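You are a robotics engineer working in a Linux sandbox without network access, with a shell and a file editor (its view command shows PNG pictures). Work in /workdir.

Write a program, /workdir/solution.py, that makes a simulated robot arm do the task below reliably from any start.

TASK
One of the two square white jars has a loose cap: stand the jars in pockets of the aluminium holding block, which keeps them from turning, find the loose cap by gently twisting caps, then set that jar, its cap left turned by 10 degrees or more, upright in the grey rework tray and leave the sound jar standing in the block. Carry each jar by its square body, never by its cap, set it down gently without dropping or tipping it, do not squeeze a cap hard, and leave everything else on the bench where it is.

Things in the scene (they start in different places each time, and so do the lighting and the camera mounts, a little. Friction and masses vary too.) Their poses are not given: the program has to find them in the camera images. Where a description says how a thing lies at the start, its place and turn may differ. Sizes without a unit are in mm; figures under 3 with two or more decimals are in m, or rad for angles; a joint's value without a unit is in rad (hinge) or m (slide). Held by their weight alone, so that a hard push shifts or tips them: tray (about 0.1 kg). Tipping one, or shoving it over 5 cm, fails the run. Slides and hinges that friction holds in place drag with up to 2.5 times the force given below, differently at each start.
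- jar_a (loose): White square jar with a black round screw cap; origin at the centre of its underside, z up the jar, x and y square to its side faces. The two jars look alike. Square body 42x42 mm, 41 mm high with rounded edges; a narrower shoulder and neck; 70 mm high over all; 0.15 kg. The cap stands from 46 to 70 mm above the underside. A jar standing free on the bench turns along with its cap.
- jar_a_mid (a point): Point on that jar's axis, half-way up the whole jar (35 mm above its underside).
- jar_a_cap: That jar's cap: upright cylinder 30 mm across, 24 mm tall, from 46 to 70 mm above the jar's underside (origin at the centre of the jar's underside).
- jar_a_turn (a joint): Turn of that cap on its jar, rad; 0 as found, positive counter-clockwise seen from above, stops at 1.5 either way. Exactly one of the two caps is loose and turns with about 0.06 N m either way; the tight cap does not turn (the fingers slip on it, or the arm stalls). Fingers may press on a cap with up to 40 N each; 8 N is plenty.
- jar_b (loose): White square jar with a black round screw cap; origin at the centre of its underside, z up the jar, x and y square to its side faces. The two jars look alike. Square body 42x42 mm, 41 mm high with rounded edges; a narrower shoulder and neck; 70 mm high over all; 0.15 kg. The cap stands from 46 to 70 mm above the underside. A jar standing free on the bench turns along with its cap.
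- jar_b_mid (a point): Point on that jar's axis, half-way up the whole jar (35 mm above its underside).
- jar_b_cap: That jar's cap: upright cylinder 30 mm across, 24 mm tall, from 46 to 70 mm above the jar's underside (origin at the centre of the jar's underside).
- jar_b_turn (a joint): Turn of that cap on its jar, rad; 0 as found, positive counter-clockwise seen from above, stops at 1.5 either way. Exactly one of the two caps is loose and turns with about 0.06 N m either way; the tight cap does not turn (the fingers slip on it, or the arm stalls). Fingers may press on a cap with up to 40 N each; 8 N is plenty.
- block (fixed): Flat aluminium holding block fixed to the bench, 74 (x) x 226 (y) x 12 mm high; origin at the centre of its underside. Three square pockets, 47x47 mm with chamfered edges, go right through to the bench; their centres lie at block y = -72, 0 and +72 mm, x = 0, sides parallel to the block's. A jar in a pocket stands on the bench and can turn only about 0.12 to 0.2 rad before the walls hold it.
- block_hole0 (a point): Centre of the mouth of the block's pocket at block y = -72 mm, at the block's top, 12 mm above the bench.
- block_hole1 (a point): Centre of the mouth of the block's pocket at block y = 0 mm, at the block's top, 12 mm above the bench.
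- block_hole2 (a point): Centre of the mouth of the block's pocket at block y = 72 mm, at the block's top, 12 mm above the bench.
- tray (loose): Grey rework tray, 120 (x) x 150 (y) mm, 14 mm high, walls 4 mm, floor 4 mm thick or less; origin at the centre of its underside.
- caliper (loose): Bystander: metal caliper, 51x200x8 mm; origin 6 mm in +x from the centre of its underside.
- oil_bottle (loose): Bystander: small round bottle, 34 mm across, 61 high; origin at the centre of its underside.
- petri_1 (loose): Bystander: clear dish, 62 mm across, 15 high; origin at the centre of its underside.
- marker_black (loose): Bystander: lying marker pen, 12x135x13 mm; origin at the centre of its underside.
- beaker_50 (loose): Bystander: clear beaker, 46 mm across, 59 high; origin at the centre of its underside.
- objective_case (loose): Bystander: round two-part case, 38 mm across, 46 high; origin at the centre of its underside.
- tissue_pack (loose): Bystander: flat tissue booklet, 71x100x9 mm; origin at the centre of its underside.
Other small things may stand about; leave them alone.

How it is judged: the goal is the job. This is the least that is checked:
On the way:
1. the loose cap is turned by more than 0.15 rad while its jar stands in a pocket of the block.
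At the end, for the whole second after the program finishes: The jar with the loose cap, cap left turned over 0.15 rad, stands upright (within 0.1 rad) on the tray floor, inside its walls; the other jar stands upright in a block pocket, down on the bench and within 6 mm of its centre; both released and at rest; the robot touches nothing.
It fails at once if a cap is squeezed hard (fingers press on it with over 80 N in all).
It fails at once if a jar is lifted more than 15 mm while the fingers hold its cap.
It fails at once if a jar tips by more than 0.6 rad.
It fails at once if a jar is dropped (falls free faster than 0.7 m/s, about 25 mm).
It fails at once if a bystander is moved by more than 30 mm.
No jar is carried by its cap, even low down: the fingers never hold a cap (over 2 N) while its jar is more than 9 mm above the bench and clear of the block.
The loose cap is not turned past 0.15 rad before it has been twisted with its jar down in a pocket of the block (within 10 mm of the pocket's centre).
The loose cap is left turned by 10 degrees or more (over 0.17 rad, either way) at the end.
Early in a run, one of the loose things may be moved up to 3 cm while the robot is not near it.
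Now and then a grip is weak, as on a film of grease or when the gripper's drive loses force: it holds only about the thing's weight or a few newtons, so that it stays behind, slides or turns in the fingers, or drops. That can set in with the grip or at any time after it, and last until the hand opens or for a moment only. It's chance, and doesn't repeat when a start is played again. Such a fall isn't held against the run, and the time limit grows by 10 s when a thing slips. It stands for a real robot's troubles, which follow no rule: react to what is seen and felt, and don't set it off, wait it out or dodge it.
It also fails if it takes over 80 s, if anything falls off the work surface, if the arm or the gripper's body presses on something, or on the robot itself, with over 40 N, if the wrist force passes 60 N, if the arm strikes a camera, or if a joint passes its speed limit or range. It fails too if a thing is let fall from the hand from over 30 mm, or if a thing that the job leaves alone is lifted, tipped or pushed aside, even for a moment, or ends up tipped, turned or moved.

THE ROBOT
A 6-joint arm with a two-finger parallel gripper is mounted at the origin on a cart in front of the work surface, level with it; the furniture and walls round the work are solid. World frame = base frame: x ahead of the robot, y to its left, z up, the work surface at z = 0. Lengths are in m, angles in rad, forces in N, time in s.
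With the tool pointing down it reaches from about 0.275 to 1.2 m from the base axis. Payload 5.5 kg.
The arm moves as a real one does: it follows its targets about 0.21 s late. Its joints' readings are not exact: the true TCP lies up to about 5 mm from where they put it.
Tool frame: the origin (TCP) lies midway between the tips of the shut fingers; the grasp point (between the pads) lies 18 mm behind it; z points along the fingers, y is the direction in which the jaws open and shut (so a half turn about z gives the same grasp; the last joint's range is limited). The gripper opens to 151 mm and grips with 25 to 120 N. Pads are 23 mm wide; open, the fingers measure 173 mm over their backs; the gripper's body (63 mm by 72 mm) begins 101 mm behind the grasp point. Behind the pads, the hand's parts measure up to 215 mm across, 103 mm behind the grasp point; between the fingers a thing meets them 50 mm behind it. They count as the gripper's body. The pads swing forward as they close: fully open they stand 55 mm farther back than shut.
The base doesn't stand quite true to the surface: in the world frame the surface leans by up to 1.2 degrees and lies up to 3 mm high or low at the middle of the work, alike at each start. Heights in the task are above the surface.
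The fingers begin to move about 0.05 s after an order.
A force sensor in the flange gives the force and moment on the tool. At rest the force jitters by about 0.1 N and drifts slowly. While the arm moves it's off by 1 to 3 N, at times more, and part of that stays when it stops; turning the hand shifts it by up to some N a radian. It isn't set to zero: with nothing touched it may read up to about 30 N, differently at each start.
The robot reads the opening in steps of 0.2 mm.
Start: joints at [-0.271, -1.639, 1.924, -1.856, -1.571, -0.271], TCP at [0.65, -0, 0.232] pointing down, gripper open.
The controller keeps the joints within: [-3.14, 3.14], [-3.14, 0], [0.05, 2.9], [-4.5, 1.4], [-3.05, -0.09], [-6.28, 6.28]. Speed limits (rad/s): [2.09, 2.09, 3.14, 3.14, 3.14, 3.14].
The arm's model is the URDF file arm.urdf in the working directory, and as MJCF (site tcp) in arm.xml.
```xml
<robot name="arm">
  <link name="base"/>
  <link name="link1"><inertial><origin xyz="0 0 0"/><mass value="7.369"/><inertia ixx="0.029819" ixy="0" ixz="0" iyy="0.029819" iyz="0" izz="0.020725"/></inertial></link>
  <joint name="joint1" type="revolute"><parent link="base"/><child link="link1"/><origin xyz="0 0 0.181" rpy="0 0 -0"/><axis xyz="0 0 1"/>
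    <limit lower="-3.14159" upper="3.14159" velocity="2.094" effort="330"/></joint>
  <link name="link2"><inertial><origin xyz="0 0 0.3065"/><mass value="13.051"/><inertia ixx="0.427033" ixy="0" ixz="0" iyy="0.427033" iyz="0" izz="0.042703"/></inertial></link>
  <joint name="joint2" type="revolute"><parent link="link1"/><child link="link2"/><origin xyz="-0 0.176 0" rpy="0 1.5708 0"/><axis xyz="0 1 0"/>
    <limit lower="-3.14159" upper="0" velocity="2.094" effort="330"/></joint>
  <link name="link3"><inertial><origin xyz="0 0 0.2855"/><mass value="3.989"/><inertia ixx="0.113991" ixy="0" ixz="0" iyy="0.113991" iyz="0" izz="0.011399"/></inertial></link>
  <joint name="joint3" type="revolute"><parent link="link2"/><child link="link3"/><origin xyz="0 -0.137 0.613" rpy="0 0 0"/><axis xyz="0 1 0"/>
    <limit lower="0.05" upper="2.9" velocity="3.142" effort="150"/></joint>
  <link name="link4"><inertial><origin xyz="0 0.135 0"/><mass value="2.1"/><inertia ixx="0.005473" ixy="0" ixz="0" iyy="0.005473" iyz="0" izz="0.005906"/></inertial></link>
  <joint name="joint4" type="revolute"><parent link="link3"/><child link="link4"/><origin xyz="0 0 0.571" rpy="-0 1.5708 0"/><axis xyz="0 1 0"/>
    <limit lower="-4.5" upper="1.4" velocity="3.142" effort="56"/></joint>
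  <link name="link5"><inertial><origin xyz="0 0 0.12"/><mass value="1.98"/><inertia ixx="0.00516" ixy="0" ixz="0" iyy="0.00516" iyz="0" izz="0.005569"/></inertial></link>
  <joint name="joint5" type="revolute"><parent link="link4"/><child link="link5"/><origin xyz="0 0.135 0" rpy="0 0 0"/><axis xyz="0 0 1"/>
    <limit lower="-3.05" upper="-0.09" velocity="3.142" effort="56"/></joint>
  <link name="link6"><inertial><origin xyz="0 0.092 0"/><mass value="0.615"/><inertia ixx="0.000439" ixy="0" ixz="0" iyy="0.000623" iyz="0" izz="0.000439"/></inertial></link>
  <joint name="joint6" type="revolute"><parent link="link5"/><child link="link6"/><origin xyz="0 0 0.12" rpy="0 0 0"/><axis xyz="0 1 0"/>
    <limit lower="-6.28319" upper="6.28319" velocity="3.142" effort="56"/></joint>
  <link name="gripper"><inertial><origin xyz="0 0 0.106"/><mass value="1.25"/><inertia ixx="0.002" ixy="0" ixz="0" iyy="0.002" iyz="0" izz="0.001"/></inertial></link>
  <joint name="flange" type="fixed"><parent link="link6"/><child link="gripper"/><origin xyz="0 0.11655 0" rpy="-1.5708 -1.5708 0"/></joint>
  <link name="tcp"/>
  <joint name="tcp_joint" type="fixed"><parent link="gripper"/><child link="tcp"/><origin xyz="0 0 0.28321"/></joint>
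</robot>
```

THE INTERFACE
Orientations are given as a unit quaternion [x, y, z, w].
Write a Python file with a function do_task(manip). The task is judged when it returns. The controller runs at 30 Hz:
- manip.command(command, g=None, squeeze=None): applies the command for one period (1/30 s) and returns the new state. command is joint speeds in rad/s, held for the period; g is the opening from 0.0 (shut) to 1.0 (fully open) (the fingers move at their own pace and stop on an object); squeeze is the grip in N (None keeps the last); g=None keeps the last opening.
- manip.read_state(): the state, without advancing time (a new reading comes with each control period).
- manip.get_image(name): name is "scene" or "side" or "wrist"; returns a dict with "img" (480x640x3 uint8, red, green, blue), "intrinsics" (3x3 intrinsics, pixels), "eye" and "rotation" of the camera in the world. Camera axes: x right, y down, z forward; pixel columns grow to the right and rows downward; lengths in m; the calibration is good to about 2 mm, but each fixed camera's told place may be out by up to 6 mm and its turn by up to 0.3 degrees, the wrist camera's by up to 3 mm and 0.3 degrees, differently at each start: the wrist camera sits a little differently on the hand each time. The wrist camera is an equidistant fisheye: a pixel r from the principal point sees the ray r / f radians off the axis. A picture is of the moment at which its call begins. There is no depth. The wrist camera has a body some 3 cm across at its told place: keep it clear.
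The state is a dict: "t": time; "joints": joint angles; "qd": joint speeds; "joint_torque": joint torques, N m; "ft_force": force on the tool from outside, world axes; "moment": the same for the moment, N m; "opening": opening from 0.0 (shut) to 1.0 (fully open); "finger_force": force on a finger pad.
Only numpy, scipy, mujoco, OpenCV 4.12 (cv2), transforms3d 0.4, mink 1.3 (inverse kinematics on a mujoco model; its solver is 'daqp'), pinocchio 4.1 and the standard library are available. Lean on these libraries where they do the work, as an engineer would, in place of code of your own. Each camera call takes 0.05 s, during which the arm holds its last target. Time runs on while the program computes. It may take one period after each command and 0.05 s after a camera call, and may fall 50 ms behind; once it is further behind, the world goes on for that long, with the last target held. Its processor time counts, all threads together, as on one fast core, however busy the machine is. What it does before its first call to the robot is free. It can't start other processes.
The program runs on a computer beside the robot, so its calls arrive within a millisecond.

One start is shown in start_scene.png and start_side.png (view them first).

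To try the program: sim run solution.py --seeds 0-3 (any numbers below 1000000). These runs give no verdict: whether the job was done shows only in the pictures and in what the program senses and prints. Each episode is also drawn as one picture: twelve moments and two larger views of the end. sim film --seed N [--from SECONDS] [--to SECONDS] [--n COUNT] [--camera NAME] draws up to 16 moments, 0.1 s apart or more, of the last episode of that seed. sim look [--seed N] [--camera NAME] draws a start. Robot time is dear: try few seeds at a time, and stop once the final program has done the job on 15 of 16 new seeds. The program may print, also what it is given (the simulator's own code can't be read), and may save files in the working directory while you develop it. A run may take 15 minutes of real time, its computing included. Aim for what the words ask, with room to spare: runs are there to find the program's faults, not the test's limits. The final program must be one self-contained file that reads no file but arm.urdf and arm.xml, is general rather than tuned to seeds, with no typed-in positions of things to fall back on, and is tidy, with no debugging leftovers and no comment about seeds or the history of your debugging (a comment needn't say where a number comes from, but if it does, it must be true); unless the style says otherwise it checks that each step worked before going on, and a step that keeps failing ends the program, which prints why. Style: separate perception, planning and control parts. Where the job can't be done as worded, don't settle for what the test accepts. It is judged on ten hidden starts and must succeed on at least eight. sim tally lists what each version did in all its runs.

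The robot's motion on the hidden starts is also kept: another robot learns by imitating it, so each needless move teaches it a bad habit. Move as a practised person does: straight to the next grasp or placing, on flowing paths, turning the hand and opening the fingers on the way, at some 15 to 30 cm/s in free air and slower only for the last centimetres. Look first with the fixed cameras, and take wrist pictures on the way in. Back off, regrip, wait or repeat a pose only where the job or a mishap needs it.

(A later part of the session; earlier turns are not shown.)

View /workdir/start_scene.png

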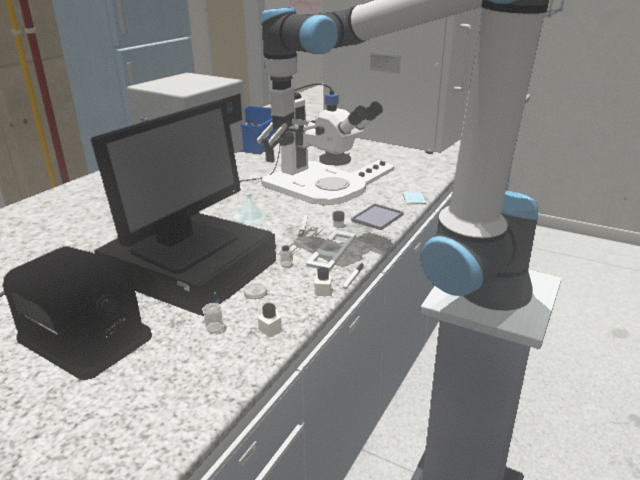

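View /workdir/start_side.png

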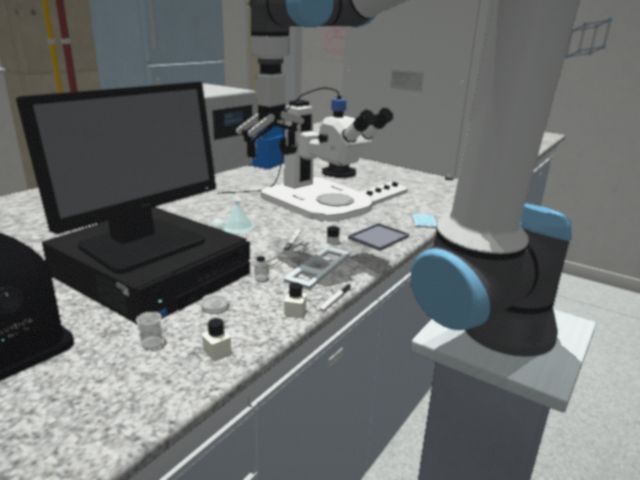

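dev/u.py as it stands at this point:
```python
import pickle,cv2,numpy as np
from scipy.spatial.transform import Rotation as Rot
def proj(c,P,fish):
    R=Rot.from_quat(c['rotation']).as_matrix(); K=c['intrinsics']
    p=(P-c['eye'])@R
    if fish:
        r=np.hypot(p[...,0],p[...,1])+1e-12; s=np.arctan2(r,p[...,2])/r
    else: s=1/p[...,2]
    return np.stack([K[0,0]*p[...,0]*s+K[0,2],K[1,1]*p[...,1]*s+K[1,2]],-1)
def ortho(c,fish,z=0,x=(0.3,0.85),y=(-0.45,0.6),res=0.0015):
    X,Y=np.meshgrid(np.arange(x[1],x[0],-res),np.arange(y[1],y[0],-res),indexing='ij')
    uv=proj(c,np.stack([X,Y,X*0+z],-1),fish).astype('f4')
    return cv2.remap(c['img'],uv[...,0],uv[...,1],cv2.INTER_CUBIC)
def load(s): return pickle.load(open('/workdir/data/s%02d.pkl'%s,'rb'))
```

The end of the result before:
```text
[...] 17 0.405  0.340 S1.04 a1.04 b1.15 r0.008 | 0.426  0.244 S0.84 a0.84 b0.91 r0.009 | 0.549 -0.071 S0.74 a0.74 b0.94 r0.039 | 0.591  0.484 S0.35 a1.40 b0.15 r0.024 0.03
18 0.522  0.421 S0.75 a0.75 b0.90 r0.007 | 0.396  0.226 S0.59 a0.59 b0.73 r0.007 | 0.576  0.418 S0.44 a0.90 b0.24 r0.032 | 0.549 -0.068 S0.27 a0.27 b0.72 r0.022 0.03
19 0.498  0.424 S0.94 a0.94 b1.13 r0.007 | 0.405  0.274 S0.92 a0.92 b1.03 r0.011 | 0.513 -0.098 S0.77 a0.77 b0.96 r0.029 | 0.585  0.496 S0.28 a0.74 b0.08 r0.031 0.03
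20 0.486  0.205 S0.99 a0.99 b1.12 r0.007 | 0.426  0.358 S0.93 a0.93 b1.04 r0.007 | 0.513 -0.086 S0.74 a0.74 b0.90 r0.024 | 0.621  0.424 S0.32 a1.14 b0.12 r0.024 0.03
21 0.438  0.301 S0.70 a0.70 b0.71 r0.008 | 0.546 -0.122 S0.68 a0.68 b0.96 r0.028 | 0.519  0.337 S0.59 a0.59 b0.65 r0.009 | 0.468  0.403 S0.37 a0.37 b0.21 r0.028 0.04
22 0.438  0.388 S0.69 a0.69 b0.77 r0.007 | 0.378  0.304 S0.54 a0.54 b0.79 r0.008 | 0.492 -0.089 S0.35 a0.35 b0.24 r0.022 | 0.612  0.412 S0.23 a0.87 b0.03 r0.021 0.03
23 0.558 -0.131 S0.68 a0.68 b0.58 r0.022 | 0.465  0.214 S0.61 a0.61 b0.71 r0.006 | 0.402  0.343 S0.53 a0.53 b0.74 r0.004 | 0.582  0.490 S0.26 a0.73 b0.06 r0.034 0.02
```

```bash
cd /workdir/dev; cat > probe2.py <<'E'
import numpy as np, pickle, mujoco, mink, time
from scipy.spatial.transform import Rotation as Rot
J={-0.1831:((.402,.238),(.459,.316),(.492,-.02)),-0.1669:((.459,.208),(.465,.418),(.471,.016))}
model=mujoco.MjModel.from_xml_path('arm.xml')
def do_task(m):
    import glob
    cfg=mink.Configuration(model); task=mink.FrameTask('tcp','site',1.,1.)
    s=m.read_state(); q=s['joints'].copy(); cfg.update(q); log=[]; ims=[]
    c=m.get_image('scene')
    T={2:((.507,.406),(.399,.325),(.47,.016)),15:((.39,.319),(.444,.364),(.513,.076)),10:((.453,.313),(.417,.424),(.495,.04)),18:((.522,.421),(.396,.226),(.522,.082))}
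    sd=[k for k in T if np.allclose(pickle.load(open('data/s%02d.pkl'%k,'rb'))['scene']['eye'],c['eye'])][0]
    a,b,blk=T[sd]
    pose=np.array([.65,0,.232,0.])
    def mv(to,T,g,snap=()):
        nonlocal pose,q
        p0=pose.copy(); n=int(T*30)
        for i in range(1,n+1):
            u=i/n; pose=p0+(np.array(to)-p0)*(10*u**3-15*u**4+6*u**5)
            R=Rot.from_euler('z',pose[3]).as_matrix()@np.diag([1,-1,-1.])
            task.set_target(mink.SE3.from_rotation_and_translation(mink.SO3.from_matrix(R),pose[:3]))
            for _ in range(2): cfg.integrate_inplace(mink.solve_ik(cfg,[task],1.,'daqp',1e-9),1.)
            s=m.command((cfg.q-q)*30,g=g,squeeze=25); q=cfg.q.copy(); log.append((s,pose.copy()))
            if i in snap: ims.append((m.read_state(),m.get_image('wrist')))
    g=.06/.151
    ims.append((s,m.get_image('wrist')))
    mv([*a,.13,0],2.4,g,(18,30,42,54,66))
    mv([*a,.09,0],.8,g,(12,))
    mv([*a,.09,0],.5,g,(15,))
    mv([*blk,.12,0],2,g,(20,30,40,50,60))
    mv([.43,-.25,.12,0],1.6,g,(24,48))
    pickle.dump((log,ims),open('data/p2_%d.pkl'%sd,'wb'))
E
cd ..; sim run dev/probe2.py --seeds 2,10,15,18; cd dev; python - <<'E'
from u import *
rows=[]
for s in (2,10,15,18):
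    log,ims=pickle.load(open('../data/p2_%d.pkl'%s,'rb'))
    rows.append(np.hstack([ims[i][1]['img'][60:400] for i in (3,5,12)]))
cv2.imwrite('../pics/o.png',np.vstack(rows)[...,::-1])
rows=[]
for s in (2,10,15,18):
    log,ims=pickle.load(open('../data/p2_%d.pkl'%s,'rb'))
    rows.append(np.hstack([cv2.resize(ims[i][1]['img'][150:290,260:410],None,fx=4,fy=4,interpolation=cv2.INTER_CUBIC) for i in (5,7)]))
cv2.imwrite('../pics/g.png',np.vstack([np.hstack(rows[:2]),np.hstack(rows[2:])])[...,::-1])
E
```

View /workdir/pics/o.png

View /workdir/pics/g.png

```text
seed 2: ran (9.4 s)
  peaks (forces smoothed over 0.04 s; joint_speed as a share of its limit): {'wrist_N': 1.64, 'joint_speed': 0.32}
seed 10: ran (9.4 s)
  peaks (forces smoothed over 0.04 s; joint_speed as a share of its limit): {'wrist_N': 1.38, 'joint_speed': 0.31}
seed 15: ran (9.4 s)
  peaks (forces smoothed over 0.04 s; joint_speed as a share of its limit): {'wrist_N': 1.58, 'joint_speed': 0.36}
seed 18: ran (9.4 s)
  peaks (forces smoothed over 0.04 s; joint_speed as a share of its limit): {'wrist_N': 1.62, 'joint_speed': 0.36}
seed 2 drawn, picture: /workdir/pics/film_31_2.png
seed 10 drawn, picture: /workdir/pics/film_31_10.png
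seed 15 drawn, picture: /workdir/pics/film_31_15.png
seed 18 drawn, picture: /workdir/pics/film_31_18.png
4 run
```

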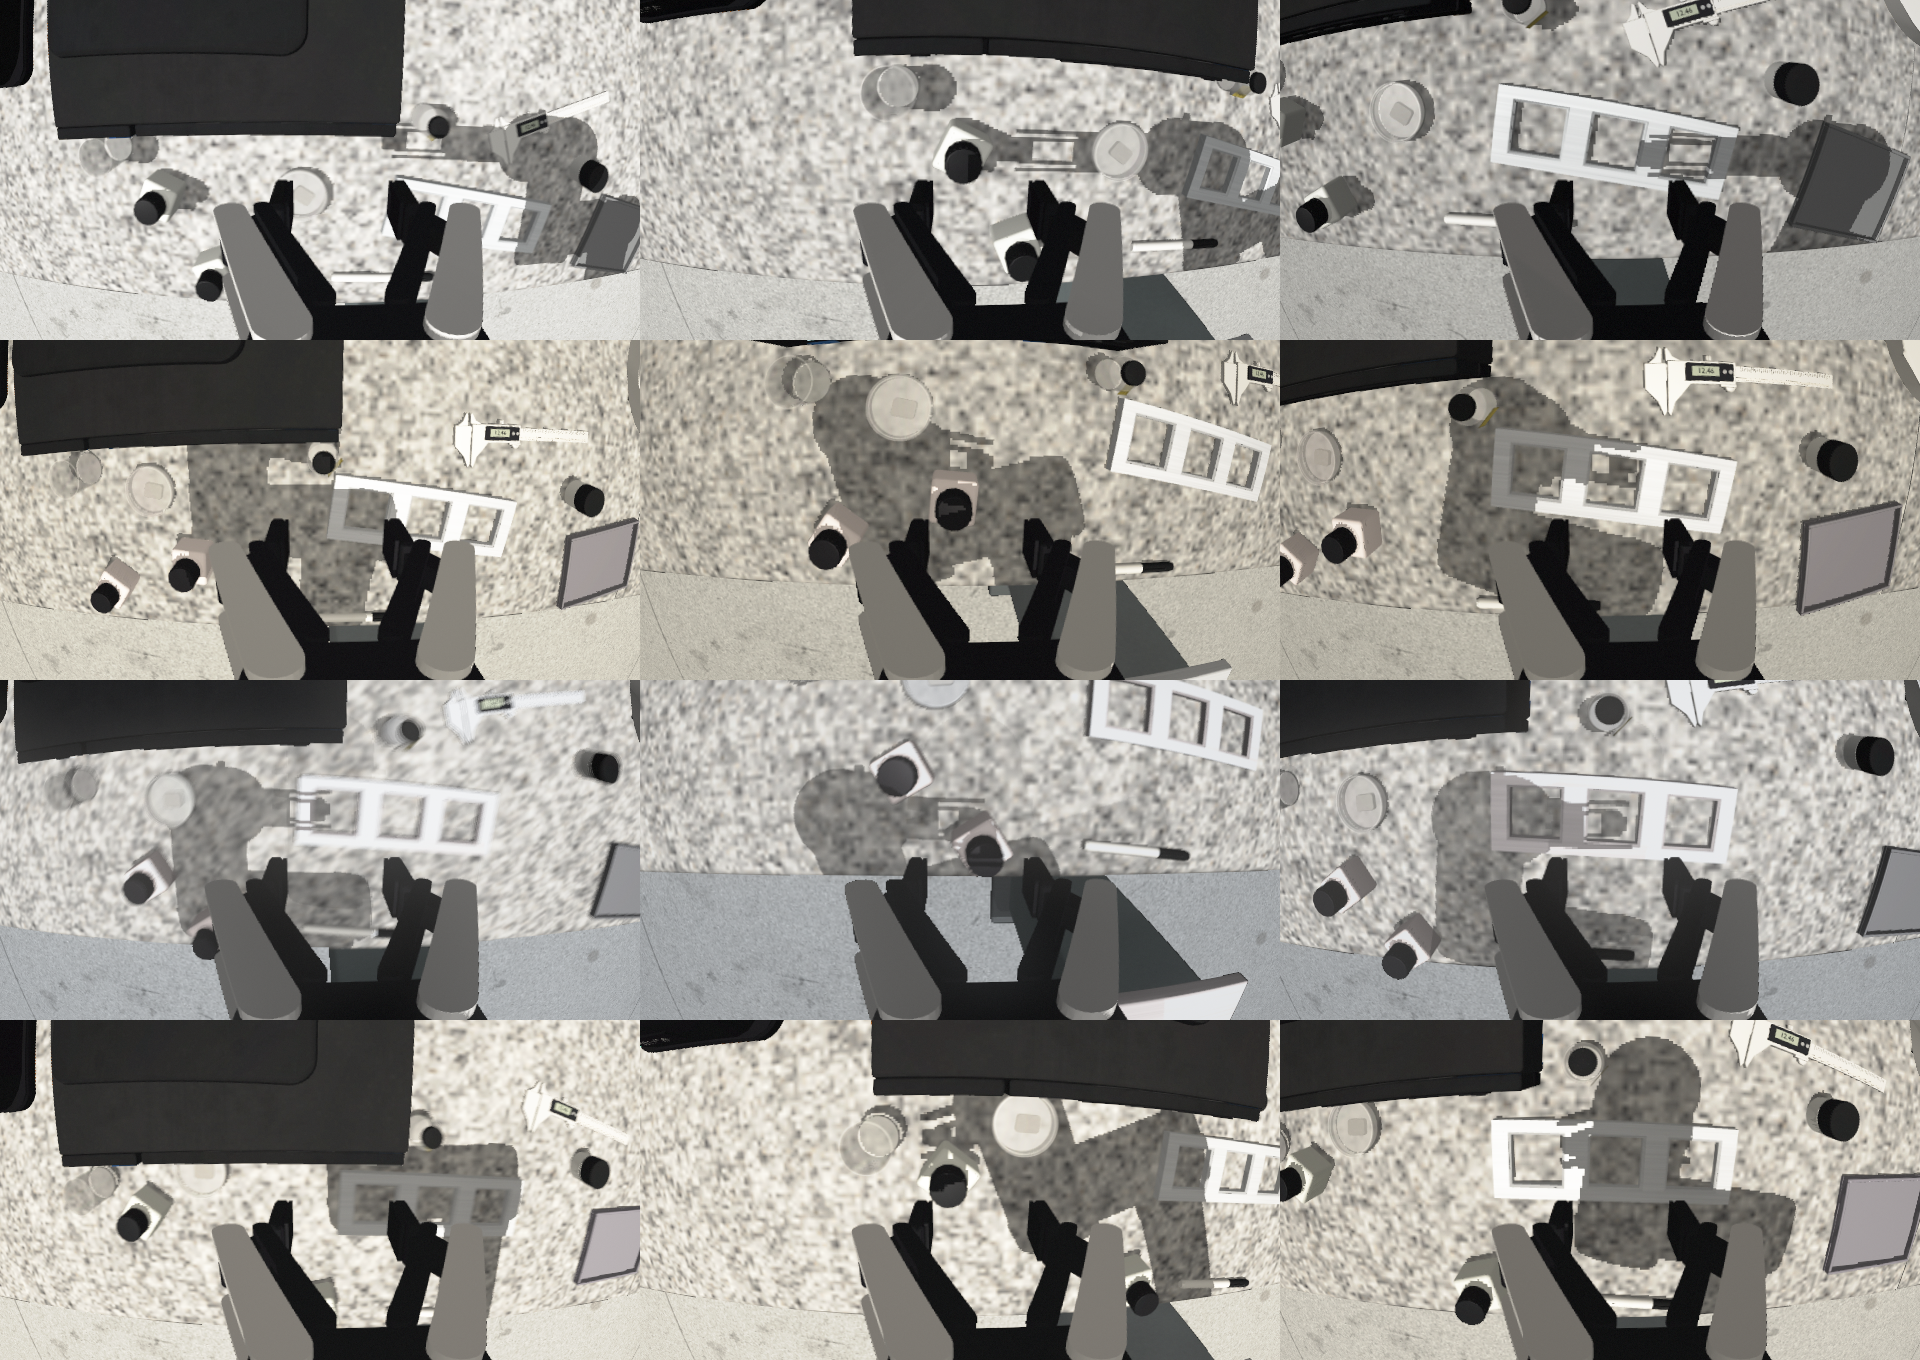

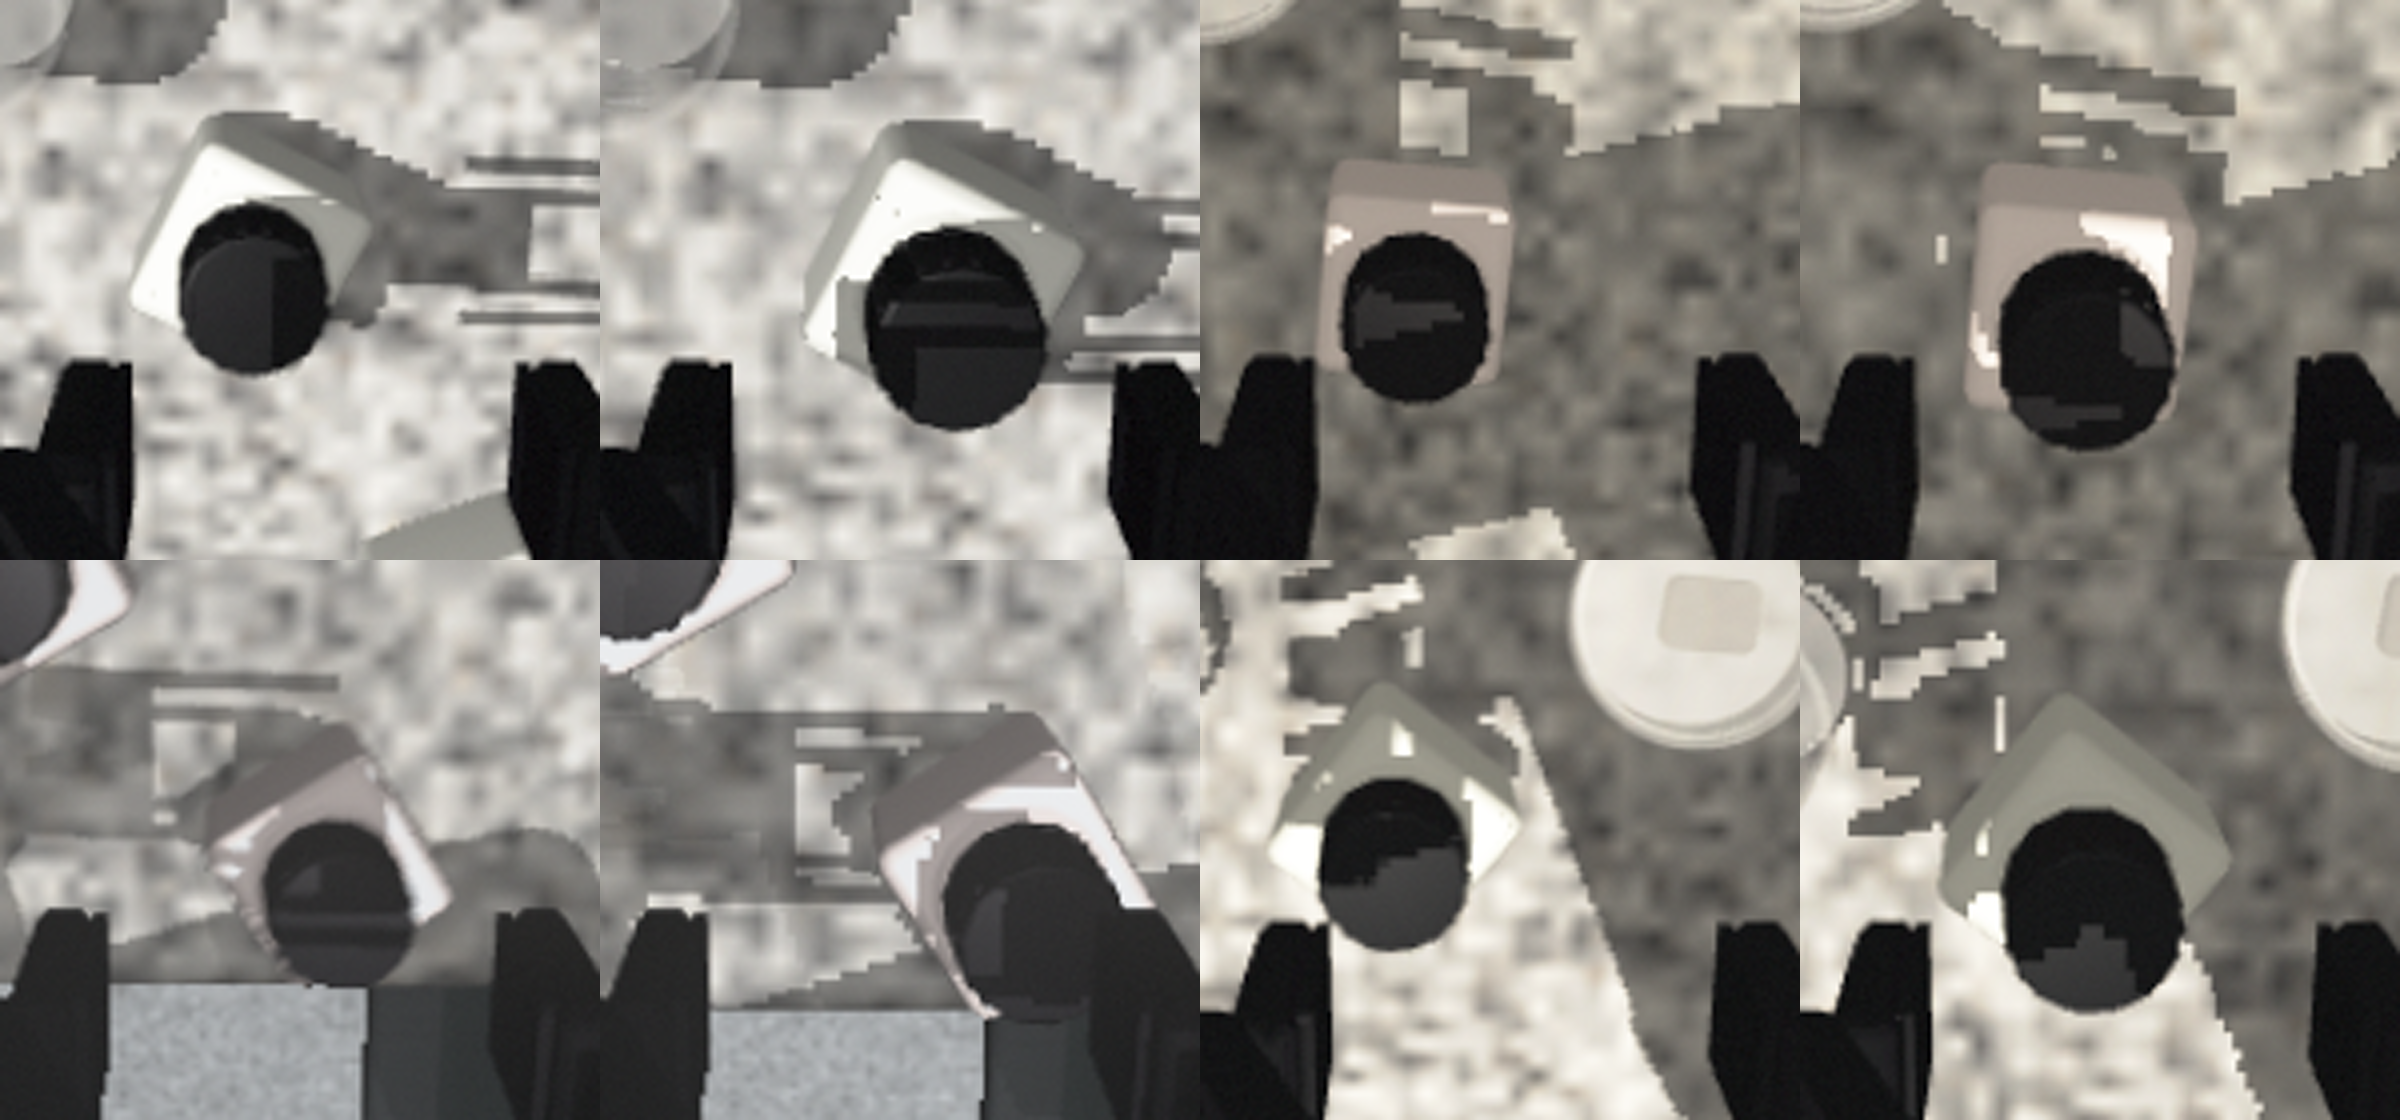

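```bash
cd /workdir/dev; python - <<'E'
from u import *
rows=[]
for s,b in ((2,(.47,.016)),(10,(.495,.04)),(15,(.513,.076)),(18,(.522,.082))):
    log,ims=pickle.load(open('../data/p2_%d.pkl'%s,'rb'))
    rows.append(ortho(ims[12][1],True,.012,(b[0]-.065,b[0]+.065),(b[1]-.135,b[1]+.135),.00025))
cv2.imwrite('../pics/o.png',np.vstack([np.hstack(rows[:2]),np.hstack(rows[2:])])[...,::-1])
E
```

View /workdir/pics/o.png

```text
Traceback (most recent call last):
  File "<stdin>", line 6, in <module>
ValueError: all the input array dimensions except for the concatenation axis must match exactly, but along dimension 0, the array at index 0 has size 520 and the array at index 1 has size 521
```

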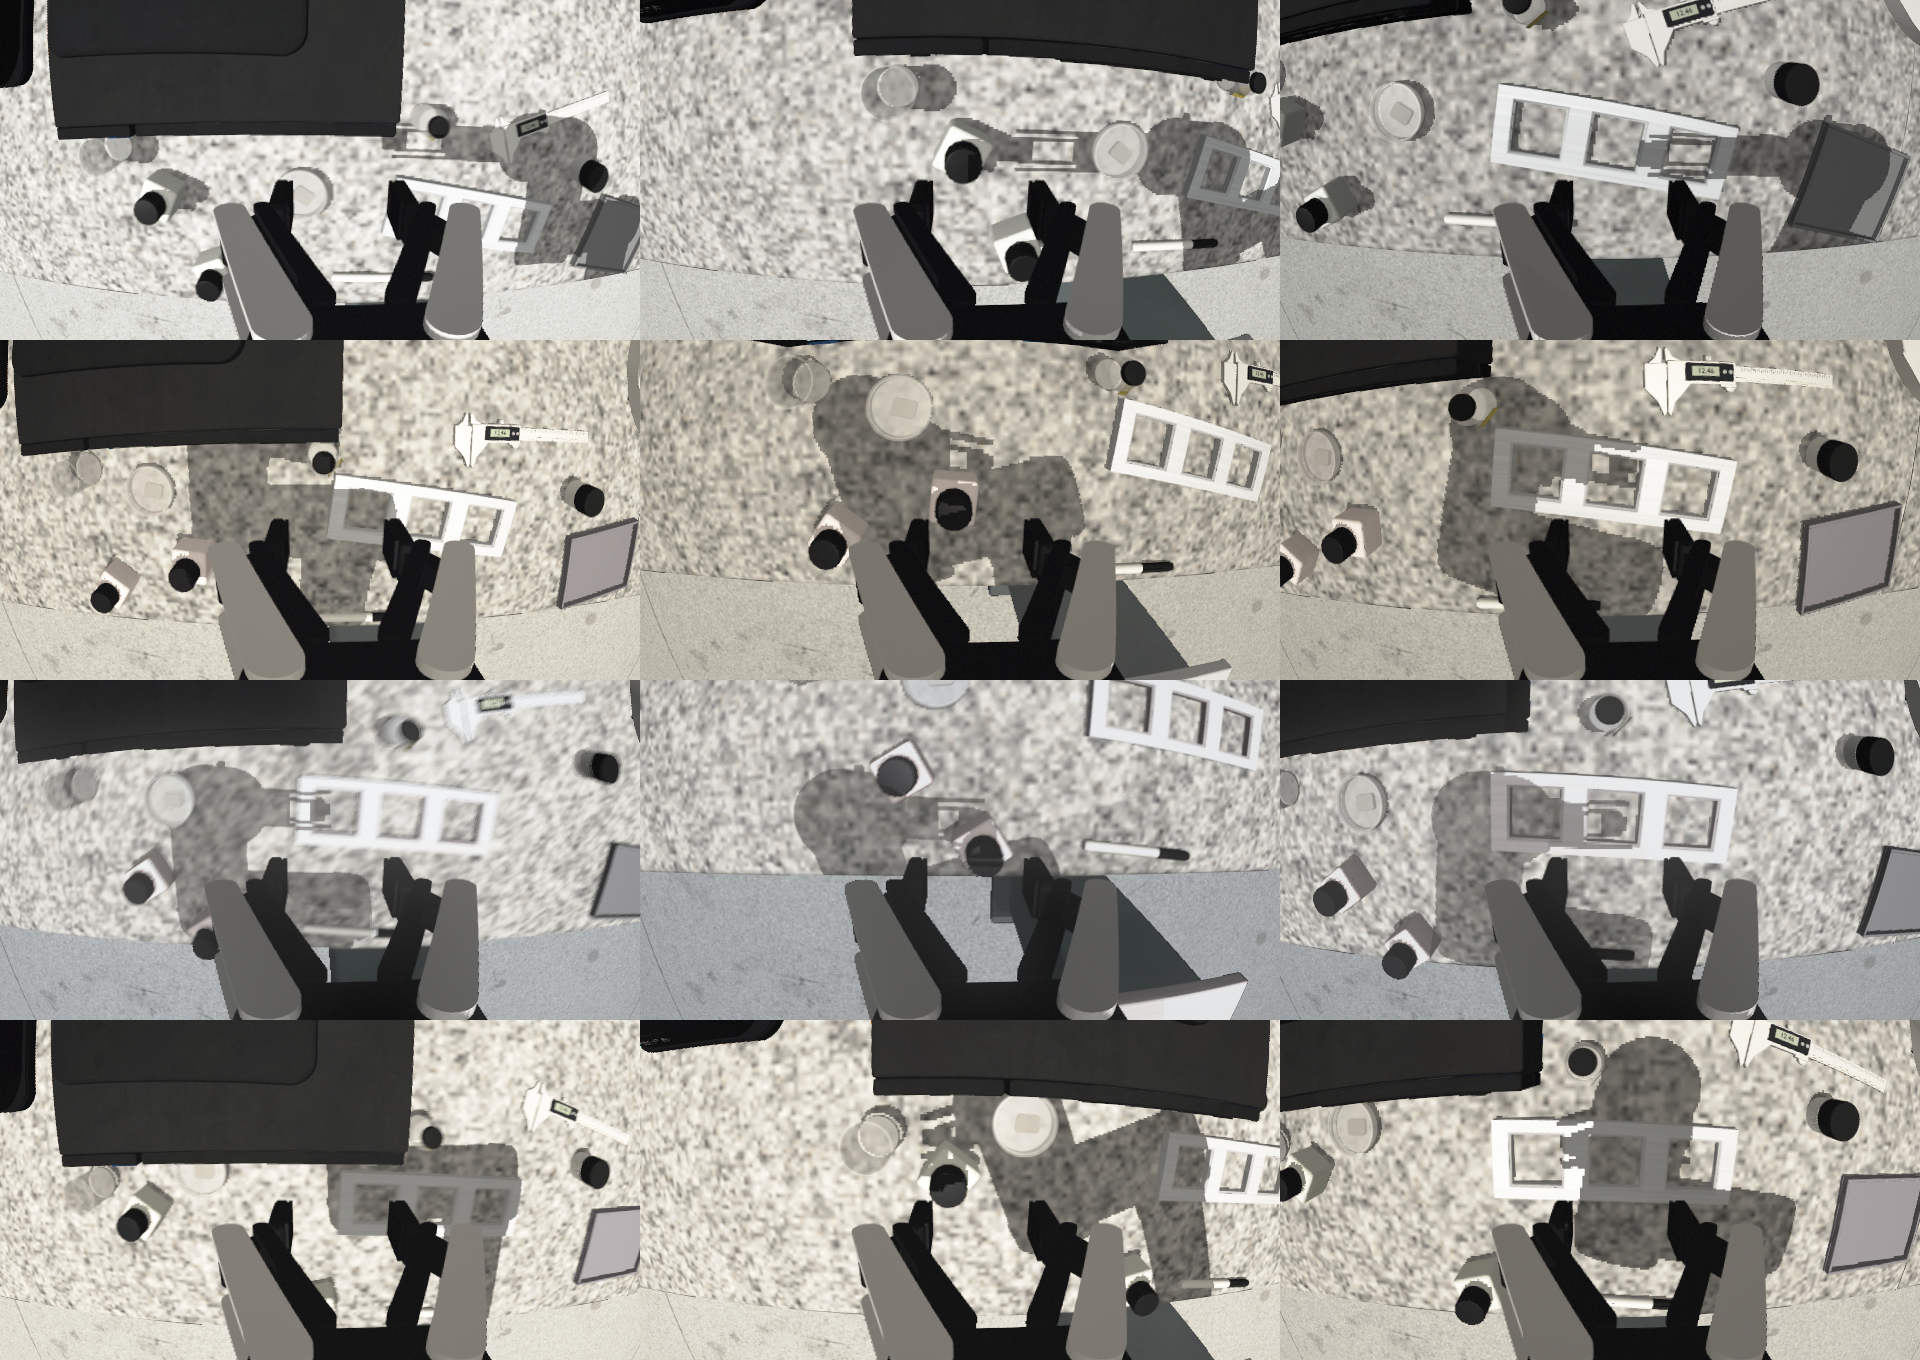

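```bash
cd /workdir/dev; python - <<'E'
from u import *
rows=[]
for s,b in ((2,(.47,.016)),(10,(.495,.04)),(15,(.513,.076)),(18,(.522,.082))):
    log,ims=pickle.load(open('../data/p2_%d.pkl'%s,'rb'))
    rows.append(ortho(ims[12][1],True,.012,(b[0]-.065,b[0]+.065),(b[1]-.125,b[1]+.125),.00025)[:518,:998])
cv2.imwrite('../pics/o.png',np.vstack([np.hstack(rows[:2]),np.hstack(rows[2:])])[...,::-1])
E
```

View /workdir/pics/o.png

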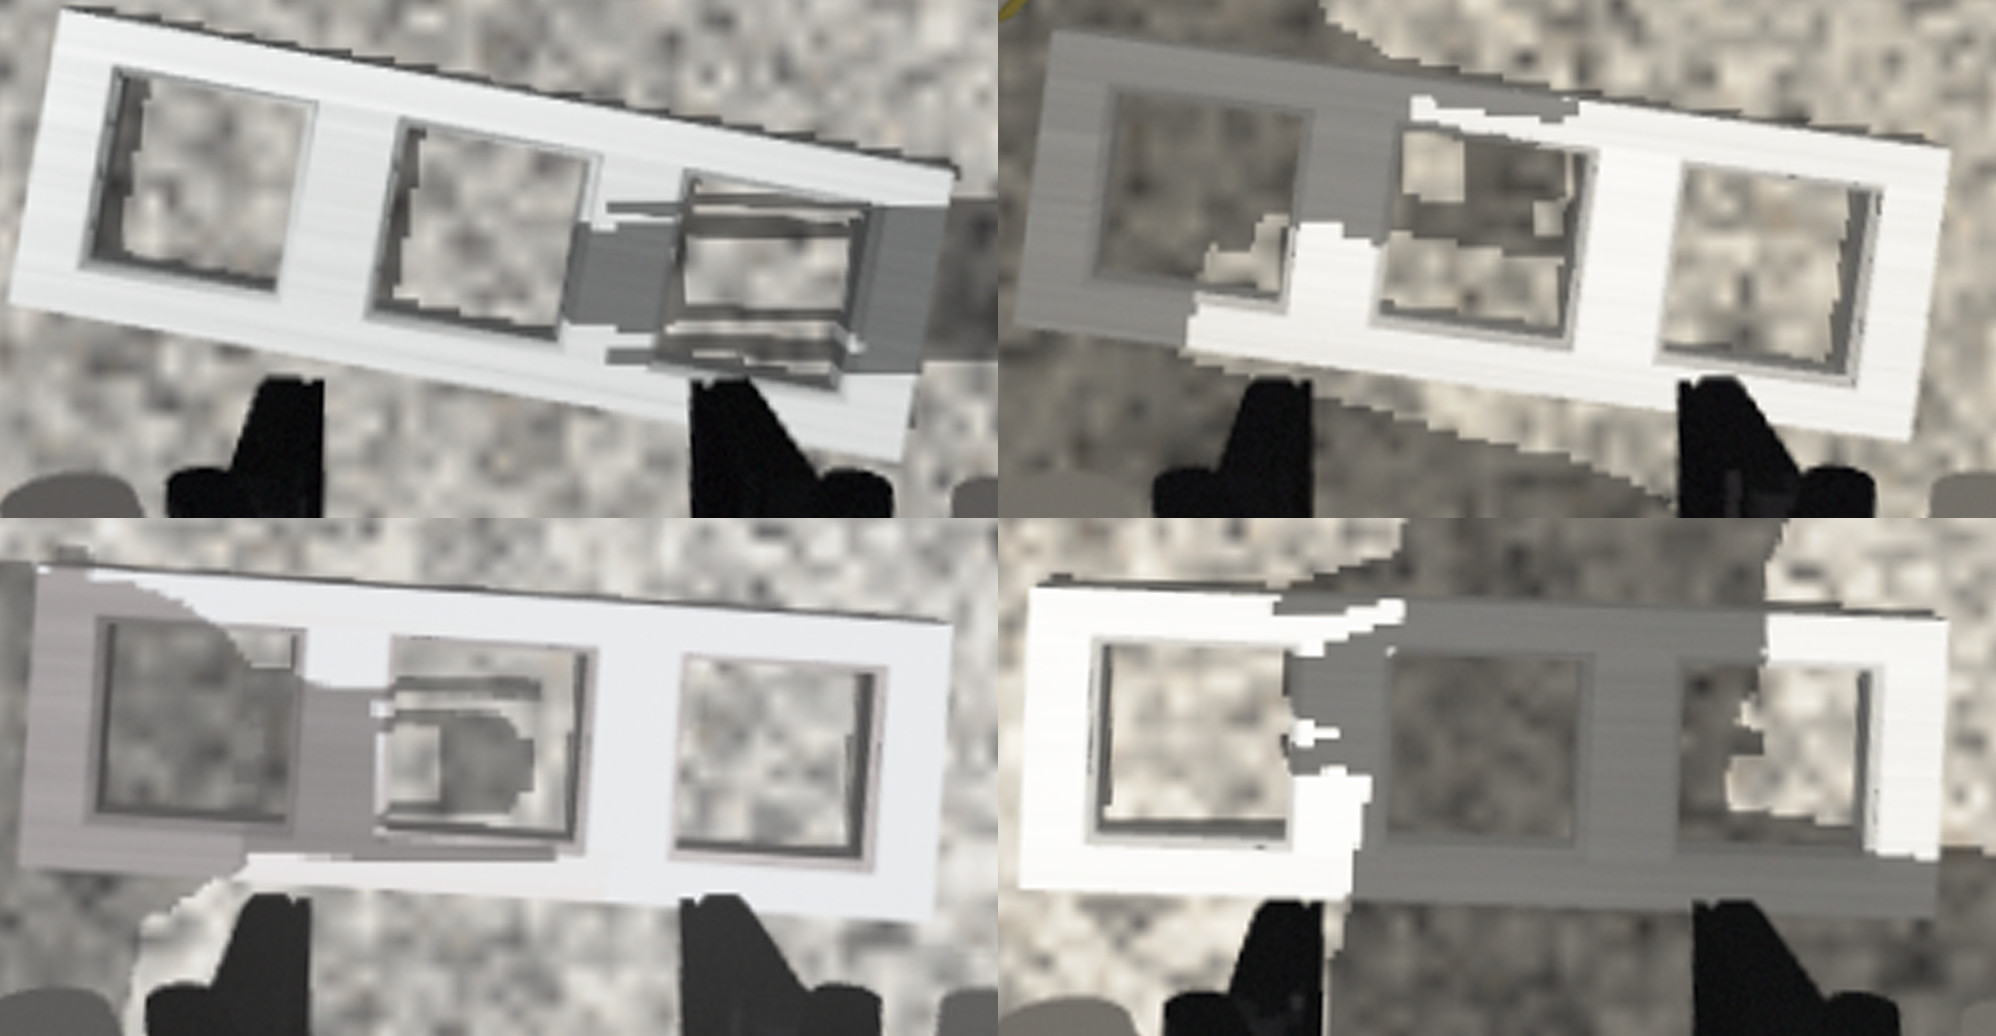

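```bash
cd /workdir/dev; python - <<'E'
from u import *
np.set_printoptions(precision=3,suppress=True)
d=load(0)
def ray(c,uv,fish=False):
    K=c['intrinsics'];v=(np.array(uv,float)-K[:2,2])/K[0,0]
    if fish: r=np.linalg.norm(v); p=np.r_[v/r*np.sin(r),np.cos(r)]
    else: p=np.r_[v,1]; p/=np.linalg.norm(p)
    return c['eye'],Rot.from_quat(c['rotation']).as_matrix()@p
im=np.hstack([d['scene']['img'],d['side']['img']]).copy()
for n,o in (('scene',0),('side',640)):
  for P in [(x,y,z) for x in (.7,) for y in (.2,.6) for z in (.2,.45)]+[(.6,.16,0),(.6,.16,.1),(.6,.48,0),(.6,.48,.1)]:
    uv=proj(d[n],np.array(P),False); cv2.circle(im,(int(uv[0])+o,int(uv[1])),2,(255,0,0),-1)
cv2.imwrite('../pics/g.png',cv2.resize(im,None,fx=1.5,fy=1.5)[...,::-1])
rows=[]
for s in (2,10,15,18):
    log,ims=pickle.load(open('../data/p2_%d.pkl'%s,'rb'))
    O=[]
    for i in (2,3,4,5):
        o=ortho(ims[i][1],True,0.002,(.34,.62),(.1,.56),.0015); L=np.log(cv2.cvtColor(o,cv2.COLOR_RGB2GRAY).astype('f4')+20)
        O.append(np.clip(cv2.GaussianBlur(L,(0,0),.8)-cv2.GaussianBlur(L,(0,0),2.5),-.06,.06))
    best=0
    for a in range(4):
      for b in range(a):
        for dx in (-1,0,1):
          for dy in (-1,0,1):
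            B=np.roll(O[b],(dx,dy),(0,1)); f=lambda x:cv2.GaussianBlur(x,(0,0),4)
            if a-b>=1: best=np.maximum(best,f(O[a]*B)/np.sqrt((f(O[a]**2)+1e-4)*(f(B*B)+1e-4)))
    g=lambda x:cv2.cvtColor(np.clip(x*255,0,255).astype('u1'),cv2.COLOR_GRAY2RGB)
    r=np.max([np.sqrt(cv2.GaussianBlur(x*x,(0,0),4)) for x in O],0)
    rows.append(np.hstack([o,g(best**2),g(r*20)]))
cv2.imwrite('../pics/o.png',cv2.resize(np.vstack(rows),None,fx=2,fy=2)[...,::-1])
E
```

View /workdir/pics/o.png

View /workdir/pics/g.png

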